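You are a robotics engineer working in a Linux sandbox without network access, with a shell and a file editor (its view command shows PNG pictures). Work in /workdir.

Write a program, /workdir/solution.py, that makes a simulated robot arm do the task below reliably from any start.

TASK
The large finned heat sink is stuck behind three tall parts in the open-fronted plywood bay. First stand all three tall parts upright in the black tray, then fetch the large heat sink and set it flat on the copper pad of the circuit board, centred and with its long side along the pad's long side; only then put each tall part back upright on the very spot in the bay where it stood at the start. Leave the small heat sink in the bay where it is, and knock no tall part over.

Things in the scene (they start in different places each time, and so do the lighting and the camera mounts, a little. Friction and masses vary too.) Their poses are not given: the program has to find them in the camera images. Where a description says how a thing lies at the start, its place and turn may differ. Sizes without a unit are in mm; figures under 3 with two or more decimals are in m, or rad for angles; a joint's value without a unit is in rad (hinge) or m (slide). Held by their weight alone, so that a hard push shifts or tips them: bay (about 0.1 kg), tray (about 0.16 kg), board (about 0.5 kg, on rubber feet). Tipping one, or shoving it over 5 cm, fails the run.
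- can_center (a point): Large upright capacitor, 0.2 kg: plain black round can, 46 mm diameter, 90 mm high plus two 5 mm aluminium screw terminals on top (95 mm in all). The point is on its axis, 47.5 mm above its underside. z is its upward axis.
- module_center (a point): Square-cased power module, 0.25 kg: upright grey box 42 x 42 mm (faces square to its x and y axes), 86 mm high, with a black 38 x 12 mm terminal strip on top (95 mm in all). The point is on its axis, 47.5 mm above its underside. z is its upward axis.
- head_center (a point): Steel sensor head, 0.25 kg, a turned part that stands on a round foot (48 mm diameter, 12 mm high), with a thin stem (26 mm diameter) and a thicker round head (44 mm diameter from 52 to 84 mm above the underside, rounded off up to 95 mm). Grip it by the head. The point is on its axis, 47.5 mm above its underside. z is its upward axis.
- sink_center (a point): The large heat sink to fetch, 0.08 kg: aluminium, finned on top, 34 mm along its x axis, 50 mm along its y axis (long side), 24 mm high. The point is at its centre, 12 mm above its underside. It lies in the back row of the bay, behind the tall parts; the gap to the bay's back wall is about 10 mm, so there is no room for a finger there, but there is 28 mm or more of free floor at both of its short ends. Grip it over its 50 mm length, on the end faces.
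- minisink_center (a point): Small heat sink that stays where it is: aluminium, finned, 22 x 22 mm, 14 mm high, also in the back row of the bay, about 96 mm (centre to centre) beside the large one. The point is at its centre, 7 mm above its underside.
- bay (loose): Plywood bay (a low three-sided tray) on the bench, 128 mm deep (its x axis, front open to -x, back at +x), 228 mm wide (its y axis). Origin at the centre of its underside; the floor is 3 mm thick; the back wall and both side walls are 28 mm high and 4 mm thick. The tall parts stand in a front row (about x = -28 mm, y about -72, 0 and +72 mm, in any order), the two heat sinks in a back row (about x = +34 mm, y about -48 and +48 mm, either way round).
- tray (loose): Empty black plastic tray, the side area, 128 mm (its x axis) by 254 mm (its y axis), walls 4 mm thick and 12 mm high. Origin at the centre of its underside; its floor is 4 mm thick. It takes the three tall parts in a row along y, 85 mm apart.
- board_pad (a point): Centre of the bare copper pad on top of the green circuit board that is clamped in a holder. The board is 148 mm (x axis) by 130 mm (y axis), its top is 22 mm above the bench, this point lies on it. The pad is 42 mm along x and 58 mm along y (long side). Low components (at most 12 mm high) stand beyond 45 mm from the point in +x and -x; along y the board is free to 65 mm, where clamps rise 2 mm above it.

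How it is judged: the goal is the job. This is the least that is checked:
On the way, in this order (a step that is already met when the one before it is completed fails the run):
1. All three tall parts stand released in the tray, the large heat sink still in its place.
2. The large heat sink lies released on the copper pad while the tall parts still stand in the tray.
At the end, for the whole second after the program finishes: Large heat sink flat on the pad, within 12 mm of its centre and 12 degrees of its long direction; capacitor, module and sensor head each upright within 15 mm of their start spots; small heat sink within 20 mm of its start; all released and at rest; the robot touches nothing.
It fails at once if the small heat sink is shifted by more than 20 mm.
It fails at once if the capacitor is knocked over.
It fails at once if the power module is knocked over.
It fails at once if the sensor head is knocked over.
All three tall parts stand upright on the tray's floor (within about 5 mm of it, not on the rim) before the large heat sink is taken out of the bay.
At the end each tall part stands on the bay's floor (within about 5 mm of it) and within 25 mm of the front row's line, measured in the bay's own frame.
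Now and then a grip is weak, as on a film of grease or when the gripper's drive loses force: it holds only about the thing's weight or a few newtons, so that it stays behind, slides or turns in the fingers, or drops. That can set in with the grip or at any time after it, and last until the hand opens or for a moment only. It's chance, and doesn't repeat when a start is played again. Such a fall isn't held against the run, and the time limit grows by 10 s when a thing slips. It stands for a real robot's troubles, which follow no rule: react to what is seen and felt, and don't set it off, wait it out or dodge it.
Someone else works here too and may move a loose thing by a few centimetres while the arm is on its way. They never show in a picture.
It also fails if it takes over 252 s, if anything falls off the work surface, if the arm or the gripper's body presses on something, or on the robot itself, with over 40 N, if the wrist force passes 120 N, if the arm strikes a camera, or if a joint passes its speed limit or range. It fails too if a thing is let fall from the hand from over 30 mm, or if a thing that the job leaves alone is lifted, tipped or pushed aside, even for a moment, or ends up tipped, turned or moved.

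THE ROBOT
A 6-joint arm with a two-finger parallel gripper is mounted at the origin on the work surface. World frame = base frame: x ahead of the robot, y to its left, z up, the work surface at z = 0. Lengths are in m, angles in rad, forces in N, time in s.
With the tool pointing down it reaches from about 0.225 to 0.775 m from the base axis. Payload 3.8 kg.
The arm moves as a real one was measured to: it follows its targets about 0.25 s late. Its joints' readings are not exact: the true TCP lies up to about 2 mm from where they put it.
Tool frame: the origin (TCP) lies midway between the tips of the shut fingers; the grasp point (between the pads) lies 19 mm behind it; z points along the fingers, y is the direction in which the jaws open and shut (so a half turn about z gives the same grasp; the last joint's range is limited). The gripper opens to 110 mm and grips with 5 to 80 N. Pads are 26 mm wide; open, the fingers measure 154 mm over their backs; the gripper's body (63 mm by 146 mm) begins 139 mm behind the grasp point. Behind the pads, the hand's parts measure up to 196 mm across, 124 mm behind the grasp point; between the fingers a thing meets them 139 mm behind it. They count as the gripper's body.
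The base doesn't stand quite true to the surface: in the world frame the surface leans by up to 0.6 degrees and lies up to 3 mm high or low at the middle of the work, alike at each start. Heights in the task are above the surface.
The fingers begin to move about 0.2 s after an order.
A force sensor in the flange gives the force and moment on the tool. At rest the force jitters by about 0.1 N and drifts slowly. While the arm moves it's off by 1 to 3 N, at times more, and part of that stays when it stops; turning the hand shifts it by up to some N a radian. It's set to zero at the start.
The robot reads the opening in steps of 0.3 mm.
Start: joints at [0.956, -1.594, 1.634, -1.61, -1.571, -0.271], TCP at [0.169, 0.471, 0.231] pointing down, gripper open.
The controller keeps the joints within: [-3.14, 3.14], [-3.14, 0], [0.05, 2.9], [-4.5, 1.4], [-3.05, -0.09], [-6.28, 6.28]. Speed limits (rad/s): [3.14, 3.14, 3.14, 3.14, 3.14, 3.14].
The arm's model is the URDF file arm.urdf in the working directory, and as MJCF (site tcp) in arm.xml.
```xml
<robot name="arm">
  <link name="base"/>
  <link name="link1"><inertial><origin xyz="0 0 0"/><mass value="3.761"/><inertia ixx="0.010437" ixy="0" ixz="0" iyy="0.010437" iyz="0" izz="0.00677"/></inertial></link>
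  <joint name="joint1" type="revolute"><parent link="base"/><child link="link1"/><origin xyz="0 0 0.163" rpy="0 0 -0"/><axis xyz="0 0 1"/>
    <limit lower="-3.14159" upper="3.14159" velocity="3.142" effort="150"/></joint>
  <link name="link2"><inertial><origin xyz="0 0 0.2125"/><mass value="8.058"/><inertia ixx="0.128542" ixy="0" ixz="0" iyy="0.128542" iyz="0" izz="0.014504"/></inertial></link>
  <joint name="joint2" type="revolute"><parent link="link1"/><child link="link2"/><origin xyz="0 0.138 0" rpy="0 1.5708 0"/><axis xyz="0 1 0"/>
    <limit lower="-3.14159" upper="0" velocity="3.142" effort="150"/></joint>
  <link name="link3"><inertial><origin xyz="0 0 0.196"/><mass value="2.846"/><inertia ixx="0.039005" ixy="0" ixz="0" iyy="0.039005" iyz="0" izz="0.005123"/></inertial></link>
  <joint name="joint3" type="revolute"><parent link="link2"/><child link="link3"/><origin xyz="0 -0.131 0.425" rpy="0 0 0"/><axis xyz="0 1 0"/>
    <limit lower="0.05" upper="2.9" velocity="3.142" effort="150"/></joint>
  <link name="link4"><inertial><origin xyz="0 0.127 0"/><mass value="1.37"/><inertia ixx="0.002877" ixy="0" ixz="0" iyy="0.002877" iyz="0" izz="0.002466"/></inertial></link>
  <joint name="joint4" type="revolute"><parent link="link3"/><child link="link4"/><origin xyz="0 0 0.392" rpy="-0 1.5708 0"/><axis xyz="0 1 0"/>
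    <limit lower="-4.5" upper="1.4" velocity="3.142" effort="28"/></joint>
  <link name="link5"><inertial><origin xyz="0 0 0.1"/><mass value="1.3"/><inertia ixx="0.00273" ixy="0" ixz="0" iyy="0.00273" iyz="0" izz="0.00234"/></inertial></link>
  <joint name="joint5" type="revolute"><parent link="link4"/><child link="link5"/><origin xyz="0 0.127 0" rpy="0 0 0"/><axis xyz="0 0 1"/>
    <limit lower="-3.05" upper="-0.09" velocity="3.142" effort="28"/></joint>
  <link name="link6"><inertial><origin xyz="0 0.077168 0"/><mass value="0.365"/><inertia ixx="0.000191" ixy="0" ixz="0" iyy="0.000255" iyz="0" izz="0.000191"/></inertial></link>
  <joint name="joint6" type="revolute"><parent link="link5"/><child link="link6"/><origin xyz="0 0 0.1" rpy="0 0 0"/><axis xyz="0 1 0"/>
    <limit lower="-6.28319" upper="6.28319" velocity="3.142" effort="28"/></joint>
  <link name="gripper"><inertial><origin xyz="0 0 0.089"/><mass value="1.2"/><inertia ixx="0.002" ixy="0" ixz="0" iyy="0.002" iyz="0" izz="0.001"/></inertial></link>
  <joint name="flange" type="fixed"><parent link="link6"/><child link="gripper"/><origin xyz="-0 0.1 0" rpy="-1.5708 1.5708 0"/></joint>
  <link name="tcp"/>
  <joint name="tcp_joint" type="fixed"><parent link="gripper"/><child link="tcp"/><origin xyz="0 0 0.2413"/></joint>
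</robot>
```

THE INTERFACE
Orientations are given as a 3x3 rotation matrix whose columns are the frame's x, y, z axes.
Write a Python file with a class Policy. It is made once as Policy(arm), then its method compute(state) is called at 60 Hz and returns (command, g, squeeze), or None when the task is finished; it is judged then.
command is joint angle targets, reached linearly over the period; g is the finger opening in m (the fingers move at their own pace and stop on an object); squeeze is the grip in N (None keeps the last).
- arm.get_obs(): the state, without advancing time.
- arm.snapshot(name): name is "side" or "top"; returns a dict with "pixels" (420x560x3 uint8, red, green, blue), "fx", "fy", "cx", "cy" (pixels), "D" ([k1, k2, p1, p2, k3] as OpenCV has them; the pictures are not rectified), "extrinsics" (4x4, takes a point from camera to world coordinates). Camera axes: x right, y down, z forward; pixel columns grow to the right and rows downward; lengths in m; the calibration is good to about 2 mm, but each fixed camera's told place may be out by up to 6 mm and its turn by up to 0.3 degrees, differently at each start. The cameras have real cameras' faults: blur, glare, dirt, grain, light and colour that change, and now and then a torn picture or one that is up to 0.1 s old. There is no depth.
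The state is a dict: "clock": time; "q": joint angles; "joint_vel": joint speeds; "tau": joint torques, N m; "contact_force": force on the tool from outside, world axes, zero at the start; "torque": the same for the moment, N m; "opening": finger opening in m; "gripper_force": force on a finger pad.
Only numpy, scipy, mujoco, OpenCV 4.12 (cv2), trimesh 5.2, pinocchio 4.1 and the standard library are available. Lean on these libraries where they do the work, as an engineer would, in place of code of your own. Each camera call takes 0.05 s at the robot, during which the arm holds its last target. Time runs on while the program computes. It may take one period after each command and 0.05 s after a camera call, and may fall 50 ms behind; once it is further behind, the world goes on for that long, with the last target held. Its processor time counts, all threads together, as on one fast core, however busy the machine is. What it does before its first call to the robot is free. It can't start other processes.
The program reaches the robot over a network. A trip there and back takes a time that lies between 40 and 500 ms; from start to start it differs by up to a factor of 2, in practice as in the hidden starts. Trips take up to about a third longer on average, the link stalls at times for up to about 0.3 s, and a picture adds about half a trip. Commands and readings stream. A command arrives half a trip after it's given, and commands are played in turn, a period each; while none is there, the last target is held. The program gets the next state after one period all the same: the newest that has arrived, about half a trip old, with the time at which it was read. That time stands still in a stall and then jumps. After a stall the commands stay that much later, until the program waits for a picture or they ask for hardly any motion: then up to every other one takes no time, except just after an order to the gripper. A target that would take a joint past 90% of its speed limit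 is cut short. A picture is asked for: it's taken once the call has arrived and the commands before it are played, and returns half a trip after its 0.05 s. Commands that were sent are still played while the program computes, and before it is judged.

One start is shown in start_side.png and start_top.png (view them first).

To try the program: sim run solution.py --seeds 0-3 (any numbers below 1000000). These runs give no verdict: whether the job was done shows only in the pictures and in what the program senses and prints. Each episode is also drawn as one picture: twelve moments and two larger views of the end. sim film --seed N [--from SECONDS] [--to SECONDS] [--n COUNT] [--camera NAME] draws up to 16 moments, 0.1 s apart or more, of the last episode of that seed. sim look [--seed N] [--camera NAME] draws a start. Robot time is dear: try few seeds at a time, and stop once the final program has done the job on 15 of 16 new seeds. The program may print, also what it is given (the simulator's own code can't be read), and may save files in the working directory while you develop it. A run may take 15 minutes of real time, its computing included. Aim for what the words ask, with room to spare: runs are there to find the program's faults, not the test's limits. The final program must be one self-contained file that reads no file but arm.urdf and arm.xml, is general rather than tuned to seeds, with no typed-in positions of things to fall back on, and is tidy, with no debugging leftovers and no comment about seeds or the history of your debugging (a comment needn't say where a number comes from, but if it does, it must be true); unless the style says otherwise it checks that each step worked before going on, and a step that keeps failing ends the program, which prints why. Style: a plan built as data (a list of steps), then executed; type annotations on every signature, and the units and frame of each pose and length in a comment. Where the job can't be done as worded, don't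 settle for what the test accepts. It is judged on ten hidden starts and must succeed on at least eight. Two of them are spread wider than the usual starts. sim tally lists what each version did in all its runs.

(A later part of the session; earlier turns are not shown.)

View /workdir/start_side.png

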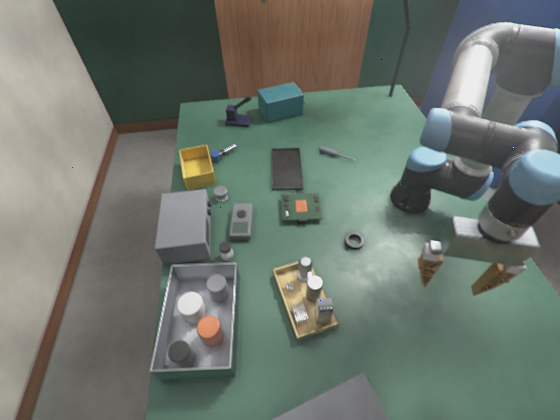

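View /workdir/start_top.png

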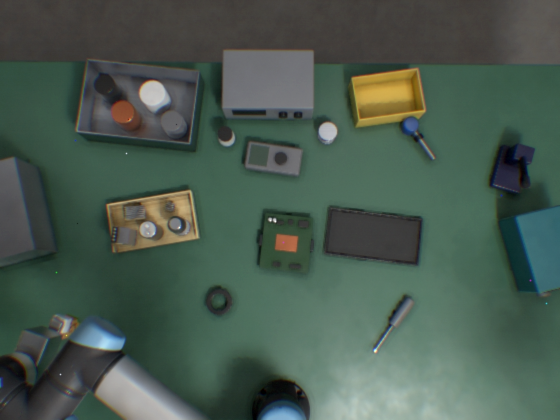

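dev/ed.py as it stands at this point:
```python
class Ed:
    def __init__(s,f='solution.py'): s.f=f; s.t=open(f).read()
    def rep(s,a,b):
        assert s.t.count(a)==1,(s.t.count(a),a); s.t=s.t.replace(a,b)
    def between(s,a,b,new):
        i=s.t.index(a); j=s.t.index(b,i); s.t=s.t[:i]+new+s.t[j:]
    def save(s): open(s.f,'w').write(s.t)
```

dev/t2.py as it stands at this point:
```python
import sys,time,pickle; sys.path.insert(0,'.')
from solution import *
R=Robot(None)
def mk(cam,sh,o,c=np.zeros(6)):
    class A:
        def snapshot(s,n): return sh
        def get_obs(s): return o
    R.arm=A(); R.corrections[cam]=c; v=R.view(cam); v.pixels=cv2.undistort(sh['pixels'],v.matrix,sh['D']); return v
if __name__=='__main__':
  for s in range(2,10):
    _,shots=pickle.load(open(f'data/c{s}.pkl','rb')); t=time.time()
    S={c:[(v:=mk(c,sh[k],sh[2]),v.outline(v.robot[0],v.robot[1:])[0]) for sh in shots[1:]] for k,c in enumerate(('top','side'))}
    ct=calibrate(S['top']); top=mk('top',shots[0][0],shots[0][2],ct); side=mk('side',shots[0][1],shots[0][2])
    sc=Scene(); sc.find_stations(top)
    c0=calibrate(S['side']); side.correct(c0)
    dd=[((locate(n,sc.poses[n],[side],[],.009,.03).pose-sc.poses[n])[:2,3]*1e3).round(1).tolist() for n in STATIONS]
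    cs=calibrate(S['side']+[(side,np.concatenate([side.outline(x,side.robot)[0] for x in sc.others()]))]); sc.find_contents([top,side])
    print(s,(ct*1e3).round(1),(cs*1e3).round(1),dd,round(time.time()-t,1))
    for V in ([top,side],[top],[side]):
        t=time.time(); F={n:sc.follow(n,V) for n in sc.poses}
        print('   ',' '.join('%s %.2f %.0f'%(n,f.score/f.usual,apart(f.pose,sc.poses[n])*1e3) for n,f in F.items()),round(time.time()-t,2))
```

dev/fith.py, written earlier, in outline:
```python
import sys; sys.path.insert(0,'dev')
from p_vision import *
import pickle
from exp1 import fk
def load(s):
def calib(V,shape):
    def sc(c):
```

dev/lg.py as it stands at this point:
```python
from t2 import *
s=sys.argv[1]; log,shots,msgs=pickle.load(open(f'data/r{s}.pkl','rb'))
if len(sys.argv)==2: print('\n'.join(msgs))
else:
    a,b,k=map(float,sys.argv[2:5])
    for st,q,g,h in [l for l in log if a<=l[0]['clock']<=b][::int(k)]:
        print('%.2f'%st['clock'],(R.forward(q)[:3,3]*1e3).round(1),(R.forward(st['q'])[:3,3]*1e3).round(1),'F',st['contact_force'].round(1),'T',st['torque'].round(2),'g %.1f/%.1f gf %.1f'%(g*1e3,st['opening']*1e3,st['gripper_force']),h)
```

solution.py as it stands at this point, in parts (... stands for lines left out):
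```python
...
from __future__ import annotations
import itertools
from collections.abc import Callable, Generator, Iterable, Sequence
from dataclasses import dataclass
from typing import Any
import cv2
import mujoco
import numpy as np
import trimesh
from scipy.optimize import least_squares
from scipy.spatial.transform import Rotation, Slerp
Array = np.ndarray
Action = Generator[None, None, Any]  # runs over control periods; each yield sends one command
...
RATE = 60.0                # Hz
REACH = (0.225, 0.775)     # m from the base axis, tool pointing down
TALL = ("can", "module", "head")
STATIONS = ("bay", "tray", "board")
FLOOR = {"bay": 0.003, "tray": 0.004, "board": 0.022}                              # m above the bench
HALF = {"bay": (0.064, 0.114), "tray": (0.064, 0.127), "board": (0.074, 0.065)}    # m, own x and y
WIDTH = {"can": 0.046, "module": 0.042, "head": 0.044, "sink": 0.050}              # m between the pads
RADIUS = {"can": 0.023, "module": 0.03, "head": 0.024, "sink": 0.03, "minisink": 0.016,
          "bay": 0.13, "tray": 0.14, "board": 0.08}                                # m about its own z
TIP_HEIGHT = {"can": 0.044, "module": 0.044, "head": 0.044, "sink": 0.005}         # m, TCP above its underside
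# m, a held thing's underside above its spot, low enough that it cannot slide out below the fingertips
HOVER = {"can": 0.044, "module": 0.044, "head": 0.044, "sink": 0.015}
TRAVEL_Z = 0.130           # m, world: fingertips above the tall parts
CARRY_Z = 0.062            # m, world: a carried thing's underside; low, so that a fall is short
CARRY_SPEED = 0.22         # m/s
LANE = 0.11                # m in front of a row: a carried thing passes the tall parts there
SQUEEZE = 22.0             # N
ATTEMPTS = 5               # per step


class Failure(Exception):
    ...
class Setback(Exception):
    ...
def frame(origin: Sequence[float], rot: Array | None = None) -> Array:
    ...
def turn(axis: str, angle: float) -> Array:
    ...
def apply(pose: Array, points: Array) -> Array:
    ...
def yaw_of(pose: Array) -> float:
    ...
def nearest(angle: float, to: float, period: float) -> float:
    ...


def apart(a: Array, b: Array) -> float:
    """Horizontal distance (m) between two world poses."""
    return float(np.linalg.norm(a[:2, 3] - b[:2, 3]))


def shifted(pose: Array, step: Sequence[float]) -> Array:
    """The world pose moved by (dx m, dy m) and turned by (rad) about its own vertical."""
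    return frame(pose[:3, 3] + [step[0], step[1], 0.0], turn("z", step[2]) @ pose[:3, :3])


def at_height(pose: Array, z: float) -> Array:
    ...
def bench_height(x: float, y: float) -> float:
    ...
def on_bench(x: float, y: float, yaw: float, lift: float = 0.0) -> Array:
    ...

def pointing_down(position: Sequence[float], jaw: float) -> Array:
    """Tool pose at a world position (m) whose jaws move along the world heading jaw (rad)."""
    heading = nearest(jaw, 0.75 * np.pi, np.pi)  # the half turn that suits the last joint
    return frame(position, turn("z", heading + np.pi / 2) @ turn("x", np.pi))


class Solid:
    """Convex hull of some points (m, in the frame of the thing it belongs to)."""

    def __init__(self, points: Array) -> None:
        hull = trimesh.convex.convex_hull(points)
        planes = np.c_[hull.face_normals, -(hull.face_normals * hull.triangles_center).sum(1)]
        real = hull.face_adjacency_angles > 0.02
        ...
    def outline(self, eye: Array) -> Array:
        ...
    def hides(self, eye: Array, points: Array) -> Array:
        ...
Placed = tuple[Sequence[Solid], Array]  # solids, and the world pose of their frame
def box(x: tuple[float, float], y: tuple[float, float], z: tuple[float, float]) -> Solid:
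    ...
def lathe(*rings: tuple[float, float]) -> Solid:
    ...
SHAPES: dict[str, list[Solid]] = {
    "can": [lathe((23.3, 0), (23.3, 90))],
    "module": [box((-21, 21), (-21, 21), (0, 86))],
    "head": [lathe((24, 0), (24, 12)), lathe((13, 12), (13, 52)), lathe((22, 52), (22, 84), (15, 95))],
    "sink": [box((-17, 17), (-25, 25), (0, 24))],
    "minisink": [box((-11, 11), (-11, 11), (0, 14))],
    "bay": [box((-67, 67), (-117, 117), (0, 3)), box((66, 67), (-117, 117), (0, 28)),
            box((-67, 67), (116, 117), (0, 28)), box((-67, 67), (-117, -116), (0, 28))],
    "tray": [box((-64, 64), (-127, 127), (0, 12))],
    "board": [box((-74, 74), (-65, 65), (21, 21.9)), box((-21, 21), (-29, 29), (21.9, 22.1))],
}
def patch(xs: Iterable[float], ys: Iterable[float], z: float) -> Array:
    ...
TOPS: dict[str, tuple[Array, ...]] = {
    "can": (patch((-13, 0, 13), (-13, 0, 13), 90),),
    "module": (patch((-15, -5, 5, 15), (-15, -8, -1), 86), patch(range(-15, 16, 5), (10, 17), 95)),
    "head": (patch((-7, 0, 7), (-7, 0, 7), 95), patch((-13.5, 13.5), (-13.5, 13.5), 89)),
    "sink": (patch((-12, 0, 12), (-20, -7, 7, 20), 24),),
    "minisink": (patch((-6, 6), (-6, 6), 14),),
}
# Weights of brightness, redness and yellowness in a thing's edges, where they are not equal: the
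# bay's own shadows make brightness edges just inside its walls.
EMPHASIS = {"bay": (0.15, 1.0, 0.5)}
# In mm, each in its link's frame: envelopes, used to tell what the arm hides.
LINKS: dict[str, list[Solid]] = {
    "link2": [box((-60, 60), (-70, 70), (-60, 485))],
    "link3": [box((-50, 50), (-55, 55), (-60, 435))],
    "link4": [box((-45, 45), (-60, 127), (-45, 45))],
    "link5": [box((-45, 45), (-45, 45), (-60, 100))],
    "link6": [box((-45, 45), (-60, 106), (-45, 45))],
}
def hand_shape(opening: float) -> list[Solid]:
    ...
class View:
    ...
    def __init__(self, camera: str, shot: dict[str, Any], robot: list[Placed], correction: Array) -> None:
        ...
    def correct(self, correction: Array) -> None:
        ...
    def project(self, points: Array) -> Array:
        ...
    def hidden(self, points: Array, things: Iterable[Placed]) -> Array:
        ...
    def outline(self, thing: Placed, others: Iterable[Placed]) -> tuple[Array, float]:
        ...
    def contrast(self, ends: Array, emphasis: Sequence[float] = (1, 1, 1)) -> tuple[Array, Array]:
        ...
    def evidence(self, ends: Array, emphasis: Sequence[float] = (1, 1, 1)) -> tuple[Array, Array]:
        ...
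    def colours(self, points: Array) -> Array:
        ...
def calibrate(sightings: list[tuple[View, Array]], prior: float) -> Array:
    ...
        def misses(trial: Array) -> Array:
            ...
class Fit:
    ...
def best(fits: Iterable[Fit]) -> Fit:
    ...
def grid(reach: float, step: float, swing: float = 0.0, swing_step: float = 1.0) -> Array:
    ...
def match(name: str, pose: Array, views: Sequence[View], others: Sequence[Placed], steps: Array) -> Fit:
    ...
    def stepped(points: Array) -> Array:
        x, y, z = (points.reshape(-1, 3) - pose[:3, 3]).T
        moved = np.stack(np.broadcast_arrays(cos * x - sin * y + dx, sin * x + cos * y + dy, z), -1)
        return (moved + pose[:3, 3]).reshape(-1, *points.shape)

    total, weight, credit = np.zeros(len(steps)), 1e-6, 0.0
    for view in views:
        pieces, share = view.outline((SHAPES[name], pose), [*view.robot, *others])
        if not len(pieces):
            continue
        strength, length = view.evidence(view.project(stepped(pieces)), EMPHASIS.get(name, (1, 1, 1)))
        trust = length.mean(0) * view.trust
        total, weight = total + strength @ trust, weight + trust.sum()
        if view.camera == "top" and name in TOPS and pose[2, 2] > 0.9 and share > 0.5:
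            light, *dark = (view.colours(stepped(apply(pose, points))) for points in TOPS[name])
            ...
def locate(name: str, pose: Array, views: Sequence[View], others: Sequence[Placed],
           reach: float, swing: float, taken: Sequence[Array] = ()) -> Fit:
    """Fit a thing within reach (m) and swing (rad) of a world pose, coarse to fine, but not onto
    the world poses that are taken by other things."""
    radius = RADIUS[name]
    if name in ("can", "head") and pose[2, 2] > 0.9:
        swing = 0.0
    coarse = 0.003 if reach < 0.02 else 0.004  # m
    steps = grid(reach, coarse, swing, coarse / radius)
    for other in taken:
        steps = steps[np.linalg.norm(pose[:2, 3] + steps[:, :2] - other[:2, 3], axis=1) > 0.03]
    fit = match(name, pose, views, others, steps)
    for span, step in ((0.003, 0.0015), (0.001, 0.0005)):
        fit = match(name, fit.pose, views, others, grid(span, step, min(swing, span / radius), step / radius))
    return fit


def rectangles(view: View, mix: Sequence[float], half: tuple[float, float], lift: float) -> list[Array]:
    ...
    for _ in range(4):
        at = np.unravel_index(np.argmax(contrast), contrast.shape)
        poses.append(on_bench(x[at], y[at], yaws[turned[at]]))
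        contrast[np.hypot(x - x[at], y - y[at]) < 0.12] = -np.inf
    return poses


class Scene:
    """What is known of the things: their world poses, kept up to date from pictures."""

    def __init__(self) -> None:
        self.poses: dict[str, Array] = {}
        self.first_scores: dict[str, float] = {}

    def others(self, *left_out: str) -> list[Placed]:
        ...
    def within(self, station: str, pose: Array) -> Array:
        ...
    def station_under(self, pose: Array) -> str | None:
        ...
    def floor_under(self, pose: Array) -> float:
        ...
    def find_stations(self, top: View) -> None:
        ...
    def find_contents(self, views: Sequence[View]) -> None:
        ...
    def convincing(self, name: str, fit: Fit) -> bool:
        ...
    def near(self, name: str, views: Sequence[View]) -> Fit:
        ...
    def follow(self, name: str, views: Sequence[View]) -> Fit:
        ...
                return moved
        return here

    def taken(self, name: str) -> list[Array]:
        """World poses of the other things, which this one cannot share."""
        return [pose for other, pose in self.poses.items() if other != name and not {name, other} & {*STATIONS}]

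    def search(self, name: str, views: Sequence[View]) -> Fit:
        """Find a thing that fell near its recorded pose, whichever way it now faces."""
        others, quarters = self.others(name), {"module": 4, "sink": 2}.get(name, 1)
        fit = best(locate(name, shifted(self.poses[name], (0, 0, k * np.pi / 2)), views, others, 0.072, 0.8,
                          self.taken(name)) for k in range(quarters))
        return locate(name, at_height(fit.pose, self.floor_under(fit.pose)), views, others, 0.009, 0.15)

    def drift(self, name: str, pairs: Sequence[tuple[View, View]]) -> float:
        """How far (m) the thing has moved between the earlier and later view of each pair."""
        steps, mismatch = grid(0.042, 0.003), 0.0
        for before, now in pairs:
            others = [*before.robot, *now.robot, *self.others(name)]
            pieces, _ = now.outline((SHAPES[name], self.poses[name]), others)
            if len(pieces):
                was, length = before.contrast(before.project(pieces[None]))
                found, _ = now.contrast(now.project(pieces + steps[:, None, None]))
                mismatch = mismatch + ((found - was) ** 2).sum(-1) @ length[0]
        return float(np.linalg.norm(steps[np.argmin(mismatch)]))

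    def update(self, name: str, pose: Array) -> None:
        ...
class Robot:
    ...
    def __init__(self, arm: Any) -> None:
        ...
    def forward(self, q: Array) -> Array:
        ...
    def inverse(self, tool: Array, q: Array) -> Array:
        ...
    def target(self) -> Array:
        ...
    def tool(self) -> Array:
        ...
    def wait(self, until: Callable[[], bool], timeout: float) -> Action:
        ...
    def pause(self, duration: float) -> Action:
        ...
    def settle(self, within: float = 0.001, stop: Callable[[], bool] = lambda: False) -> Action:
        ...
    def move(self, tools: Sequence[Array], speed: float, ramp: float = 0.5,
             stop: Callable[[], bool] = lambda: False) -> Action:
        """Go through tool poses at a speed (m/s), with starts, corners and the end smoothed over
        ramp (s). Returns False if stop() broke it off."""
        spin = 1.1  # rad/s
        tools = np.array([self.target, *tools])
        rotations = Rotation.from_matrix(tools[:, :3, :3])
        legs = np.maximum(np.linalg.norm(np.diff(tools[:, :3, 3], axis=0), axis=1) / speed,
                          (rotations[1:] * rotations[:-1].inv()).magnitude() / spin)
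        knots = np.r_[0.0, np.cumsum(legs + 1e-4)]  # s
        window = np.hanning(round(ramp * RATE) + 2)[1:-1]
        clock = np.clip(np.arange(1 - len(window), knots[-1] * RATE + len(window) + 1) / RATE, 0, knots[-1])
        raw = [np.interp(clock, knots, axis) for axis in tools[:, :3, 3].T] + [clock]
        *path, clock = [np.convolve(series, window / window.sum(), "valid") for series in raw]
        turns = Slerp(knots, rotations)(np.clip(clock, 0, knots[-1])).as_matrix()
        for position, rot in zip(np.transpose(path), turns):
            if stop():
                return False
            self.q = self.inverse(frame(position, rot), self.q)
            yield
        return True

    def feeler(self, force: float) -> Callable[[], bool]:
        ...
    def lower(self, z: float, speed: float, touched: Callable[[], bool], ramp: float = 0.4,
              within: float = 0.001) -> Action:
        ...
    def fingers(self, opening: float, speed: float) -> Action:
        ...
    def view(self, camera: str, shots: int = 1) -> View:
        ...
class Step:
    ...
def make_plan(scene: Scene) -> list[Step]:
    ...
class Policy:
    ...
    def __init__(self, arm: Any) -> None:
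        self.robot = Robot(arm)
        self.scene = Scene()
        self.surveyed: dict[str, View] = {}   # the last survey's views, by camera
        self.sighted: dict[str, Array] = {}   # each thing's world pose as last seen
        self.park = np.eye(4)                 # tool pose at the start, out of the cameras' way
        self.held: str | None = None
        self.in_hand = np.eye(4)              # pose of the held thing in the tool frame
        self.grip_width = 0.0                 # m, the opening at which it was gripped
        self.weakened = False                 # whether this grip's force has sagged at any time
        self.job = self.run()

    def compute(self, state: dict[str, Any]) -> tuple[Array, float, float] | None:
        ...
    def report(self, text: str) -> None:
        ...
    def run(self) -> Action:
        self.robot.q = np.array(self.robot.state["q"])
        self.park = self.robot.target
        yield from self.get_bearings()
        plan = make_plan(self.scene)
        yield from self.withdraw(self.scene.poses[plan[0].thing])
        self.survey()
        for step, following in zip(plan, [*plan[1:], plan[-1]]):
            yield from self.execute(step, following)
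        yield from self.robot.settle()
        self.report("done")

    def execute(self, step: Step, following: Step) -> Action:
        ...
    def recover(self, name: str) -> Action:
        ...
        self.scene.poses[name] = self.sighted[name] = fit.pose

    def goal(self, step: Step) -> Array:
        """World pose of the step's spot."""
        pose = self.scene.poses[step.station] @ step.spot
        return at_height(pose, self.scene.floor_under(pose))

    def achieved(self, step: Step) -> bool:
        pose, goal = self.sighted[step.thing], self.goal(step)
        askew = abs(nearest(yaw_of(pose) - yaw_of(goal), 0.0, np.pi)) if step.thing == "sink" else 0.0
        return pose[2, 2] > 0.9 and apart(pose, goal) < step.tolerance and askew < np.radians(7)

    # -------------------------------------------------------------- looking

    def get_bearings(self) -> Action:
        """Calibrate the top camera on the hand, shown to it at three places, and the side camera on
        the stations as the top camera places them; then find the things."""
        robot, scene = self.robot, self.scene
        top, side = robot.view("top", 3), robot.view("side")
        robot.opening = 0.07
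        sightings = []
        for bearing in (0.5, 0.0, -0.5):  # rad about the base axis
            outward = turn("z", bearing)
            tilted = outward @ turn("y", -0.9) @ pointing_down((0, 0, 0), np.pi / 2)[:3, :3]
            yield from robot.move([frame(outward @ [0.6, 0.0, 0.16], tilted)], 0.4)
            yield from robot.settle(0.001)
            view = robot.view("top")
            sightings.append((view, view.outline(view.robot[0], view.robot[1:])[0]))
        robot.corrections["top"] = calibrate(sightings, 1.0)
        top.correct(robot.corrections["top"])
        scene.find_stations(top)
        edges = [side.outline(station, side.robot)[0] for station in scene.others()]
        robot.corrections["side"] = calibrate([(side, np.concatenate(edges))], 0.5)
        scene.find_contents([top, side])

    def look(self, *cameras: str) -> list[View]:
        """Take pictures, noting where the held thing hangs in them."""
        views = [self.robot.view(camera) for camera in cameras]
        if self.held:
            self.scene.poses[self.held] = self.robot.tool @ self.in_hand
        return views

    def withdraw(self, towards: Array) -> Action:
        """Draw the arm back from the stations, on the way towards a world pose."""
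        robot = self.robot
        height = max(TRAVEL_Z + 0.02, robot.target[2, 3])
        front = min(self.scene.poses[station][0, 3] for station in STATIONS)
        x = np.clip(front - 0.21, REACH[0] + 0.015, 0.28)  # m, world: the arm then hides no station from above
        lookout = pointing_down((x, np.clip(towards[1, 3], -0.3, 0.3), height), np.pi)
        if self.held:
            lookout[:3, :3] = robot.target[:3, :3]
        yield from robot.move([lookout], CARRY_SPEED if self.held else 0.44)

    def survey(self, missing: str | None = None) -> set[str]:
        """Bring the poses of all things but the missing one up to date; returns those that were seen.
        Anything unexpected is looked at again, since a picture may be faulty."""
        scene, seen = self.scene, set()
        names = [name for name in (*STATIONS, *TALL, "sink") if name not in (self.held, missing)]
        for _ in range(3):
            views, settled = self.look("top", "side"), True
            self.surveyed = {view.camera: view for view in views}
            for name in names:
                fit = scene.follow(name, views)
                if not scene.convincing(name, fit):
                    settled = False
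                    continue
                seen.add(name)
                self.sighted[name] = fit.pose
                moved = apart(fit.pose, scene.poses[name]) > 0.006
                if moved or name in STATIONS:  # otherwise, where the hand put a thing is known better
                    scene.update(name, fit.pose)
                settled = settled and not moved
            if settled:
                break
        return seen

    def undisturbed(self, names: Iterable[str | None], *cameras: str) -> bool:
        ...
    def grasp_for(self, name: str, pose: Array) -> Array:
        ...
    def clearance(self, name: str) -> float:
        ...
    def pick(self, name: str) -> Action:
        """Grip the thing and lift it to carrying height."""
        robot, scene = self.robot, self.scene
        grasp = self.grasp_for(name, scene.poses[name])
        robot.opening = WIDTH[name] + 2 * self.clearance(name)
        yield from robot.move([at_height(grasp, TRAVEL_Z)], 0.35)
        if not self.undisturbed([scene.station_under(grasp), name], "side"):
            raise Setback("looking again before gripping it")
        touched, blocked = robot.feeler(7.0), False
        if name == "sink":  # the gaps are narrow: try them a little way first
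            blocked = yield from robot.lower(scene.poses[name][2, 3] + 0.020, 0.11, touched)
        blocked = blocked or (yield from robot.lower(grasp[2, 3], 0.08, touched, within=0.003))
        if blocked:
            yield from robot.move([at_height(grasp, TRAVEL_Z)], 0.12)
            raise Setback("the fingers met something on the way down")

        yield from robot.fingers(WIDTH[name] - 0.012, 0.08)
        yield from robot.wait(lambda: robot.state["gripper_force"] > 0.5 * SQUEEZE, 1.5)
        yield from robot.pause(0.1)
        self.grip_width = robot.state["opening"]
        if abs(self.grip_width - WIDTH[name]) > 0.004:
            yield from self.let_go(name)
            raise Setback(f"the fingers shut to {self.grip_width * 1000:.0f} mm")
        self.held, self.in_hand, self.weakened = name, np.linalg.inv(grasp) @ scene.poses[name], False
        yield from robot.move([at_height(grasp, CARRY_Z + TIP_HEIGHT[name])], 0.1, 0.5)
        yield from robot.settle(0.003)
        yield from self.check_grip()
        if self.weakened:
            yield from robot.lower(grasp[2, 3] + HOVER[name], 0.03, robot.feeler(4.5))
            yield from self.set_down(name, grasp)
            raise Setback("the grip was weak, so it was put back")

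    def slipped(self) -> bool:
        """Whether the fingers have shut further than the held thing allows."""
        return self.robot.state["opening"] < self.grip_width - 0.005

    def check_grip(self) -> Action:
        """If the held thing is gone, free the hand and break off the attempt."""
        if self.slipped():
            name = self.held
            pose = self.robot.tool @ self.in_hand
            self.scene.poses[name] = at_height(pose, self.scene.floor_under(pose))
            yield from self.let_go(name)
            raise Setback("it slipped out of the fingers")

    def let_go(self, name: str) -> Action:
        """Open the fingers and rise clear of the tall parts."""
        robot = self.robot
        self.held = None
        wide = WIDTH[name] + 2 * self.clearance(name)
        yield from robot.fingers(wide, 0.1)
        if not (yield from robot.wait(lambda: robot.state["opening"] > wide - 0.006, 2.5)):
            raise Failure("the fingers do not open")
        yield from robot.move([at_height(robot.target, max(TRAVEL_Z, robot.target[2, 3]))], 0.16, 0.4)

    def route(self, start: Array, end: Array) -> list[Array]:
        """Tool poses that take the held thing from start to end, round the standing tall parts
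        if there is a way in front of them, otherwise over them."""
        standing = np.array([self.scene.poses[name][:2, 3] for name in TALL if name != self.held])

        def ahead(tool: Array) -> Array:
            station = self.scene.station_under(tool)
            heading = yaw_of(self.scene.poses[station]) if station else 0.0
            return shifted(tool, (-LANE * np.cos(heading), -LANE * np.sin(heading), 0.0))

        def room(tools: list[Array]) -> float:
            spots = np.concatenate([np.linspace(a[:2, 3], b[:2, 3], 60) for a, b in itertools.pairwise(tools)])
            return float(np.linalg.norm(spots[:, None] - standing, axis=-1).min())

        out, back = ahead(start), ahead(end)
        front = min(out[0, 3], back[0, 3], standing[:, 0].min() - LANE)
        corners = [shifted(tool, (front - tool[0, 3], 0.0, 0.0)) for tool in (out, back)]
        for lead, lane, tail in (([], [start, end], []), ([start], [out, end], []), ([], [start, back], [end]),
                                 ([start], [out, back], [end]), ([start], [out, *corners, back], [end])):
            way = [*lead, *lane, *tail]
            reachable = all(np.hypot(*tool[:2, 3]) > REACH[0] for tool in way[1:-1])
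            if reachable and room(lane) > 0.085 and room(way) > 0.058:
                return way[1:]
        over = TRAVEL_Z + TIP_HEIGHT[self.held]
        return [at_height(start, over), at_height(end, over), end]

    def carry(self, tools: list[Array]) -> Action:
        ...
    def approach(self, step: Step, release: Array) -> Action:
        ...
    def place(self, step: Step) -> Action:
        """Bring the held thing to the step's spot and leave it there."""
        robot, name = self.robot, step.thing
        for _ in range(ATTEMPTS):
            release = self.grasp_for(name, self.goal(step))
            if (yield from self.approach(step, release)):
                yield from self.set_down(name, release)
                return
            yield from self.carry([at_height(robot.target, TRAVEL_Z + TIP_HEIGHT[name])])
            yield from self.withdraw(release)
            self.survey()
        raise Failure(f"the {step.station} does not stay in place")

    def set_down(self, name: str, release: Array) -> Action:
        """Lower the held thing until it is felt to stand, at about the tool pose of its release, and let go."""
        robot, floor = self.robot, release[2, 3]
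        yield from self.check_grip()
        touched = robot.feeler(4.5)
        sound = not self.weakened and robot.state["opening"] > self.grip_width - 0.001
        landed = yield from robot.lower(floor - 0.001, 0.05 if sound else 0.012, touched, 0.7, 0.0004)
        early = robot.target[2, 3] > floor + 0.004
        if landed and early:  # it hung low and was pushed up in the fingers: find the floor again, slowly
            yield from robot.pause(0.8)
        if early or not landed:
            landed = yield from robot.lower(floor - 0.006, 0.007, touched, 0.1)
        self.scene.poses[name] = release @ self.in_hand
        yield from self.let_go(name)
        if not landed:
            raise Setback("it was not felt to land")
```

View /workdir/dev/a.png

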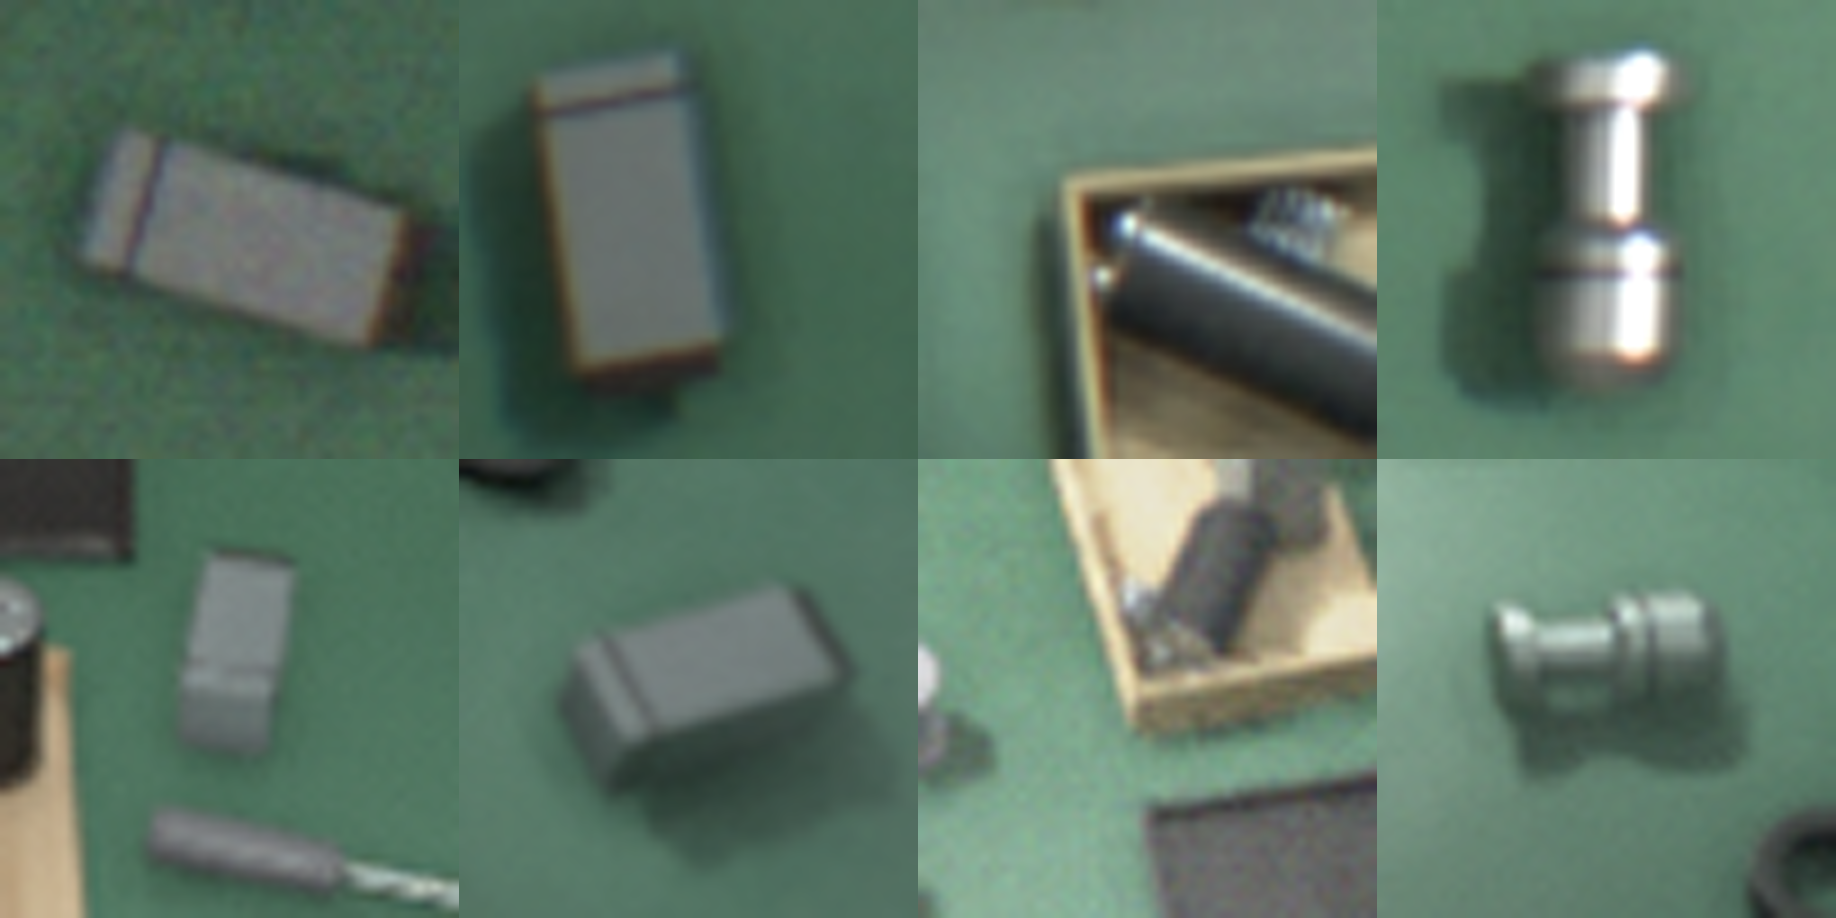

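```bash
cd /workdir; python - <<'E'
import sys; sys.path.insert(0,'dev')
from ed import Ed
e=Ed(); rep,between=e.rep,e.between
rep('''def shifted(''','''def upright(pose: Array) -> bool:
    """Whether a world pose has its z axis up."""
    return bool(pose[2, 2] > 0.9)


def shifted(''')
e.t=e.t.replace('and pose[2, 2] > 0.9:','and upright(pose):').replace('return pose[2, 2] > 0.9 and','return upright(pose) and')
rep('''class Solid:''','''def swung(tool: Array, angle: float) -> Array:
    """The tool pose turned by angle (rad) about the jaws' axis through the grasp point."""
    return tool @ frame([0, 0, -GRASP_DEPTH], turn("y", angle)) @ frame([0, 0, GRASP_DEPTH])


class Solid:''')
rep('TRAVEL_Z = ','GRASP_DEPTH = 0.019        # m from the TCP back to the grasp point\nTRAVEL_Z = ')
rep('CARRY_SPEED = 0.22 ','CARRY_SPEED = 0.2  ')
rep('''# Weights of brightness''','''# Points along a tall part's axis, in its own frame: what covers them is grey when it lies on its side.
SPINE = np.concatenate([patch((0,), (-7, 0, 7), z) for z in (8, 25, 42, 60, 77)])
# What tells the ends of a lying part (own x axis down) apart where its outline does not: the length
# (m) of its body, whether the mark is light (+1) or dark (-1), and the groups of points where it may
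# show. The can has its terminals on top, the module a groove near its foot.
END_MARKS: dict[str, tuple[float, int, Array]] = {
    "can": (0.090, 1, patch((-11, 0, 11), range(-12, 13, 4), 92)[:, None]),
    "module": (0.086, -1, np.array([patch((-21,), range(-12, 13, 4), z) for z in range(9, 17)])),
}
# Weights of brightness''')
rep('''        if view.camera == "top" and name in TOPS and pose[2, 2] > 0.9 and share > 0.5:
            light, *dark = (view.colours(stepped(apply(pose, points))) for points in TOPS[name])''','''        if view.camera == "top" and name in TOPS and share > 0.5:
            light, *dark = (view.colours(stepped(apply(pose, points)))
                            for points in (TOPS[name] if upright(pose) else (SPINE,)))''')
rep('''class Scene:''','''def changes(before: View, now: View, centre: Array) -> list[Array]:
    """World points (m) on the bench, near a world pose, where two views differ most."""
    difference = now.colour - before.colour
    difference -= cv2.blur(difference, (61, 61))
    amount = cv2.GaussianBlur(np.linalg.norm(difference, axis=-1), (0, 0), 6)
    points = centre[:3, 3] * [1, 1, 0] + grid(0.2, 0.005) + [0, 0, 0.03]
    found = cv2.remap(amount, now.project(points[None]).astype(np.float32), None, cv2.INTER_LINEAR)[0]
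    found[now.hidden(points, now.robot)] = 0.0
    peaks = []
    for _ in range(5):
        peaks.append(points[np.argmax(found)])
        found[np.linalg.norm(points - peaks[-1], axis=1) < 0.06] = 0.0
    return peaks


def right_way_round(name: str, pose: Array, top: View) -> Array:
    """A lying part's world pose, turned end for end if its marks say so."""
    if name not in END_MARKS:
        return pose
    length, sign, groups = END_MARKS[name]
    return max((pose, pose @ frame([0, 0, length], turn("x", np.pi))),
               key=lambda way: (sign * top.colours(apply(way, groups))[..., 0].mean(1)).max())


class Scene:''')
between('    def search(','    def drift(','''    def search(self, name: str, views: Sequence[View], earlier: View) -> Fit:
        """Find a thing that fell near its recorded pose, standing or lying. It is also looked for
        wherever the top camera's view differs from an earlier one."""
        others, taken, felt = self.others(name), self.taken(name), self.poses[name]
        places = [(felt[:3, 3], 0.056)] + [(spot, 0.028) for spot in changes(earlier, views[0], felt)]
        fits = []
        for spot, reach in places:
            if any(apart(frame(spot), other) < 0.04 for other in taken):
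                continue
            ground = at_height(frame(spot), self.floor_under(frame(spot)))
            for k in range({"module": 4, "sink": 2}.get(name, 1)):
                fits.append(locate(name, shifted(ground, (0, 0, k * np.pi / 2)), views, others, reach, 0.8, taken))
            for k in range(12 if name in TALL else 0):
                lying = ground @ frame([0, 0, WIDTH[name] / 2], turn("z", k * np.pi / 6) @ turn("y", np.pi / 2))
                fits.append(locate(name, lying @ frame([0, 0, -0.0475]), views, others, 0.028, 0.27))
        fit = best([*fits, Fit(felt, 0.0)])
        if upright(fit.pose):
            return locate(name, at_height(fit.pose, self.floor_under(fit.pose)), views, others, 0.009, 0.15)
        return Fit(right_way_round(name, fit.pose, views[0]), fit.score)

''')
rep('''    radius = RADIUS[name]
    if name in ("can"''','''    radius = RADIUS[name] if upright(pose) else 0.06
    if name in ("can"''')
rep('''        turns = Slerp(''','''        path = np.transpose(path)
        path[:, :2] *= np.maximum(1.0, REACH[0] / np.linalg.norm(path[:, :2], axis=1, keepdims=True))  # skirt the base
        turns = Slerp(''')
rep('zip(np.transpose(path), turns)','zip(path, turns)')
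between('        for step, following in zip(plan','    def goal(','''        for index, step in enumerate(plan):
            following = plan[min(index + 1, len(plan) - 1)]
            yield from self.execute(step, following)
            for earlier in {done.thing: done for done in plan[:index + 1]}.values():
                if not self.achieved(earlier, 0.003):
                    self.report(f"the {earlier.thing} is no longer where it was put")
                    yield from self.execute(earlier, following)
        yield from self.robot.settle()
        self.report("done")

    def execute(self, step: Step, following: Step) -> Action:
        """Carry out one step, and repeat it until the pictures show that it has worked."""
        name, lost = step.thing, False
        for _ in range(ATTEMPTS):
            try:
                if lost:
                    yield from self.recover(name)
                if not (lost and self.achieved(step)):
                    yield from self.pick(name)
                    yield from self.place(step)
                    yield from self.withdraw(self.scene.poses[following.thing][1, 3])
                    if name not in self.survey():
                        raise Setback("it is not seen where it was set down")
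            except Setback as setback:
                self.report(f"{name}: {setback}")
                lost = True
                continue
            miss = apart(self.sighted[name], self.goal(step))
            self.report(f"the {name} is seen {miss * 1000:.1f} mm from its spot on the {step.station}")
            if self.achieved(step):
                return
            self.scene.poses[name], lost = self.sighted[name], False
        raise Failure(f"the {name} could not be brought to the {step.station} in {ATTEMPTS} attempts")

''')
rep('''    def achieved(self, step: Step) -> bool:
''','''    def achieved(self, step: Step, slack: float = 0.0) -> bool:
        """Whether the thing was last seen on its spot, allowing a slack (m) beyond the step's tolerance."""
''')
rep('< step.tolerance and askew < np.radians(7)','< step.tolerance + slack and askew < np.radians(9)')
rep('withdraw(self.scene.poses[plan[0].thing])','withdraw(self.scene.poses[plan[0].thing][1, 3])')
rep('withdraw(release)','withdraw(release[1, 3])')
rep('towards: Array) -> Action:','towards: float) -> Action:'); rep('on the way towards a world pose."""','on the way towards a world y (m)."""'); rep('np.clip(towards[1, 3],','np.clip(towards,')
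rep('''moved = apart(fit.pose, scene.poses[name]) > 0.006''','''moved = apart(fit.pose, scene.poses[name]) > (0.005 if name in STATIONS else 0.009)''')
rep('''        scene.find_contents([top, side])
''','''        scene.find_contents([top, side])
        self.first_view, self.sighted = top, dict(scene.poses)
''')
rep('''        self.surveyed: dict[str, View] = {} ''','''        self.first_view: View | None = None   # the top camera's, at the start
        self.surveyed: dict[str, View] = {} ''')
between('''        yield from robot.fingers(WIDTH[name] - 0.012''','''        yield from robot.move([at_height(grasp, CARRY_Z''','''        yield from self.grip(name)
''')
rep('''    def slipped(''','''    def grip(self, name: str) -> Action:
        """Shut the fingers on the thing, and check that they have it."""
        robot = self.robot
        yield from robot.fingers(WIDTH[name] - 0.012, 0.08)
        yield from robot.wait(lambda: robot.state["gripper_force"] > 0.5 * SQUEEZE, 1.5)
        yield from robot.pause(0.1)
        self.grip_width = robot.state["opening"]
        if abs(self.grip_width - WIDTH[name] + 0.001) > 0.005:  # the pads give a little
            yield from self.let_go(name)
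            raise Setback(f"the fingers shut to {self.grip_width * 1000:.0f} mm")
        self.held, self.weakened = name, False
        self.in_hand = np.linalg.inv(robot.target) @ self.scene.poses[name]

    def slipped(''')
between('    def let_go(','    def route(','''    def loosen(self, opening: float) -> Action:
        """Open the fingers to an opening (m), and check that they have."""
        robot, self.held = self.robot, None
        yield from robot.fingers(opening, 0.1)
        if not (yield from robot.wait(lambda: robot.state["opening"] > opening - 0.005, 2.5)):
            raise Failure("the fingers do not open")

    def let_go(self, name: str) -> Action:
        """Open the fingers and rise clear of the tall parts."""
        robot = self.robot
        yield from self.loosen(WIDTH[name] + 2 * self.clearance(name))
        yield from robot.move([at_height(robot.target, max(TRAVEL_Z, robot.target[2, 3]))], 0.16, 0.4)

''')
rep('''            yield from self.set_down(name, grasp)
''','''            yield from self.set_down(name, grasp)
            yield from self.let_go(name)
''')
rep('''                yield from self.set_down(name, release)
''','''                yield from self.set_down(name, release)
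                yield from self.let_go(name)
''')
rep('at about the tool pose of its release, and let go."""','at about the tool pose of its release."""')
i=e.t.index('''        yield from self.let_go(name)
        if not landed:''')
e.t=e.t[:i]+'''        if not landed:
            yield from self.let_go(name)
            raise Setback("it was not felt to land")

    # -------------------------------------------------------------- after a setback

    def recover(self, name: str) -> Action:
        """Take the arm out of the cameras' way, find the thing again, and stand it up if it has fallen over."""
        yield from self.robot.move([at_height(self.robot.target, TRAVEL_Z + 0.03), self.park], 0.4)
        self.find_again(name)
        if not upright(self.scene.poses[name]):
            self.report(f"the {name} lies on its side; standing it up")
            yield from self.stand_up(name)
            yield from self.withdraw(0.0)
            if name not in self.survey():
                raise Setback("it is not seen standing")

    def find_again(self, name: str) -> None:
        self.survey(name)
        fit = self.scene.search(name, list(self.surveyed.values()), self.first_view)
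        if not self.scene.convincing(name, fit):
            raise Failure(f"the {name} is not to be seen near where it was last felt")
        self.scene.poses[name] = self.sighted[name] = fit.pose

    def stand_up(self, name: str) -> Action:
        """Bring a lying part to the open bench by the parking place, where the hand has room to
        lean either way. There, grip it leaning one way and set it down leaning the other."""
        robot, scene, lying = self.robot, self.scene, self.scene.poses[name]
        along = lying[:3, 2]
        across = np.cross([0.0, 0.0, 1.0], along)
        # The grasp point lies a little above the part's axis, so that the fingertips clear the floor.
        tip = apply(lying, [0, 0, TIP_HEIGHT[name] + GRASP_DEPTH]) + [0, 0, 0.007 - GRASP_DEPTH]
        grasp = frame(tip, np.c_[-along, across, [0, 0, -1]])
        fingers = tip[:2] + np.linspace(-0.075, 0.075, 16)[:, None] * across[:2]
        crowded = any(np.linalg.norm(fingers - scene.poses[other][:2, 3], axis=1).min() < 0.04
                      for other in TALL if other != name)
        if crowded or not REACH[0] < np.hypot(*tip[:2]) < REACH[1]:
            raise Failure(f"the {name} lies where the hand cannot get at it")

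        robot.opening = WIDTH[name] + 0.024
        yield from robot.move([at_height(grasp, TRAVEL_Z + 0.03), at_height(grasp, TRAVEL_Z)], 0.3)
        yield from robot.lower(tip[2] + 0.04, 0.08, lambda: False, within=0.003)
        if (yield from robot.lower(tip[2], 0.012, robot.feeler(5.0))):
            yield from self.let_go(name)
            raise Setback("the fingers met something on the way down")
        yield from self.grip(name)

        x, y = 0.55 * self.park[:2, 3] / np.hypot(*self.park[:2, 3])
        rest = frame([x, y, bench_height(x, y) + tip[2] - scene.floor_under(lying)], self.park[:3, :3])
        yield from self.carry([at_height(grasp, TRAVEL_Z), at_height(rest, TRAVEL_Z), at_height(rest, 0.03)])
        yield from self.set_down(name, rest)
        yield from self.loosen(WIDTH[name] + 0.008)
        yield from robot.move([swung(rest, np.pi / 4)], 0.1)
        yield from robot.settle()
        yield from self.grip(name)

        righted = swung(robot.target, -np.pi / 2)
        release = at_height(righted, righted[2, 3] - (righted @ self.in_hand)[2, 3] + bench_height(x, y))
        high = release[2, 3] + 0.035
        yield from self.carry([at_height(robot.target, high)])
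        yield from self.carry([at_height(release, high)])
        yield from self.set_down(name, release)
        yield from self.let_go(name)
'''
e.save()
E
cat > dev/t9.py <<'E'
from t2 import *
from fith import draw
A=[]
for s,t,n in ((912,25.5,'head'),(913,32.5,'head'),(913,65,'module'),(914,57.1,'head'),(914,92.7,'sink'),(914,153.3,'module'),(914,189.7,'can'),(914,199.2,'can'),(915,27.4,'module'),(914,123.1,'head')):
    log,shots,msgs=pickle.load(open(f'data/r{s}.pkl','rb')); xs=[x for x in shots if x[2]['clock']<=t+.1][-2:]
    V=[mk(x[0],x[1],x[2],x[4][x[0]]) for x in xs]; first=mk('top',shots[0][1],shots[0][2],xs[0][4]['top'])
    sc=Scene(); sc.poses=dict(xs[0][3]); t0=time.time(); f=sc.search(n,V,first); print(s,n,round(f.score,2),upright(f.pose),f.pose[:3,3].round(3),round(time.time()-t0,1))
    A.append(np.vstack([draw(v,np.concatenate([v.outline((SHAPES[n],f.pose),[])[0],apply(f.pose,[[[0,0,.09],[0,0,.12]]])]),apply(f.pose,[0,0,.045]),70,3) for v in V]))
cv2.imwrite('dev/a.png',np.hstack(A))
q=np.array([0.956, -1.594, 1.634, -1.61, -1.571, -0.271]); park=R.forward(q); x,y=.55*park[:2,3]/np.hypot(*park[:2,3]); rest=frame([x,y,.012],park[:3,:3])
for T in (rest,swung(rest,.4),swung(rest,np.pi/4),at_height(rest,.085),at_height(swung(rest,-np.pi/4),.05)):
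    q=R.inverse(T,q); R.forward(q); print(q.round(2),T[:3,2].round(2),R.data.body('link4').xpos.round(2),R.data.body('link6').xpos.round(2))
print(park[:3,:3].round(2))
E
OMP_NUM_THREADS=1 python dev/t9.py
```

View /workdir/dev/a.png

```text
912 head 0.52 False [ 0.414 -0.007  0.023] 5.2
913 head 0.62 True [ 0.347 -0.483 -0.   ] 6.1
913 module 0.61 False [ 0.392 -0.146  0.022] 6.8
914 head 0.6 True [ 0.495 -0.356  0.004] 5.2
914 sink 0.55 True [ 0.391 -0.092  0.001] 0.5
914 module 0.54 True [ 0.494 -0.025  0.006] 3.8
914 can 0.57 False [ 0.513 -0.199  0.024] 2.0
914 can 0.56 False [ 0.515 -0.257  0.027] 2.2
915 module 0.54 False [0.293 0.274 0.023] 5.7
914 head 0.62 True [0.521 0.103 0.006] 3.3
[ 0.98 -1.31  1.91 -2.17 -1.57 -0.25] [-0. -0. -1.] [0.24 0.36 0.35] [0.19 0.52 0.35]
[ 1.03 -1.04  1.48 -1.61 -1.65 -0.18] [-0.13 -0.37 -0.92] [0.29 0.49 0.37] [0.23 0.64 0.33]
[ 1.05 -0.72  1.01 -1.09 -1.69 -0.12] [-0.24 -0.67 -0.71] [0.34 0.61 0.33] [0.26 0.73 0.26]
[ 0.98 -1.4   1.8  -1.98 -1.57 -0.25] [-0. -0. -1.] [0.24 0.36 0.43] [0.19 0.52 0.43]
[ 0.8  -1.42  2.58 -3.47 -1.27 -0.31] [ 0.24  0.67 -0.71] [0.15 0.16 0.22] [0.11 0.3  0.29]
[[-0.34 -0.94 -0.  ]
 [-0.94  0.34 -0.  ]
 [ 0.    0.   -1.  ]]
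```

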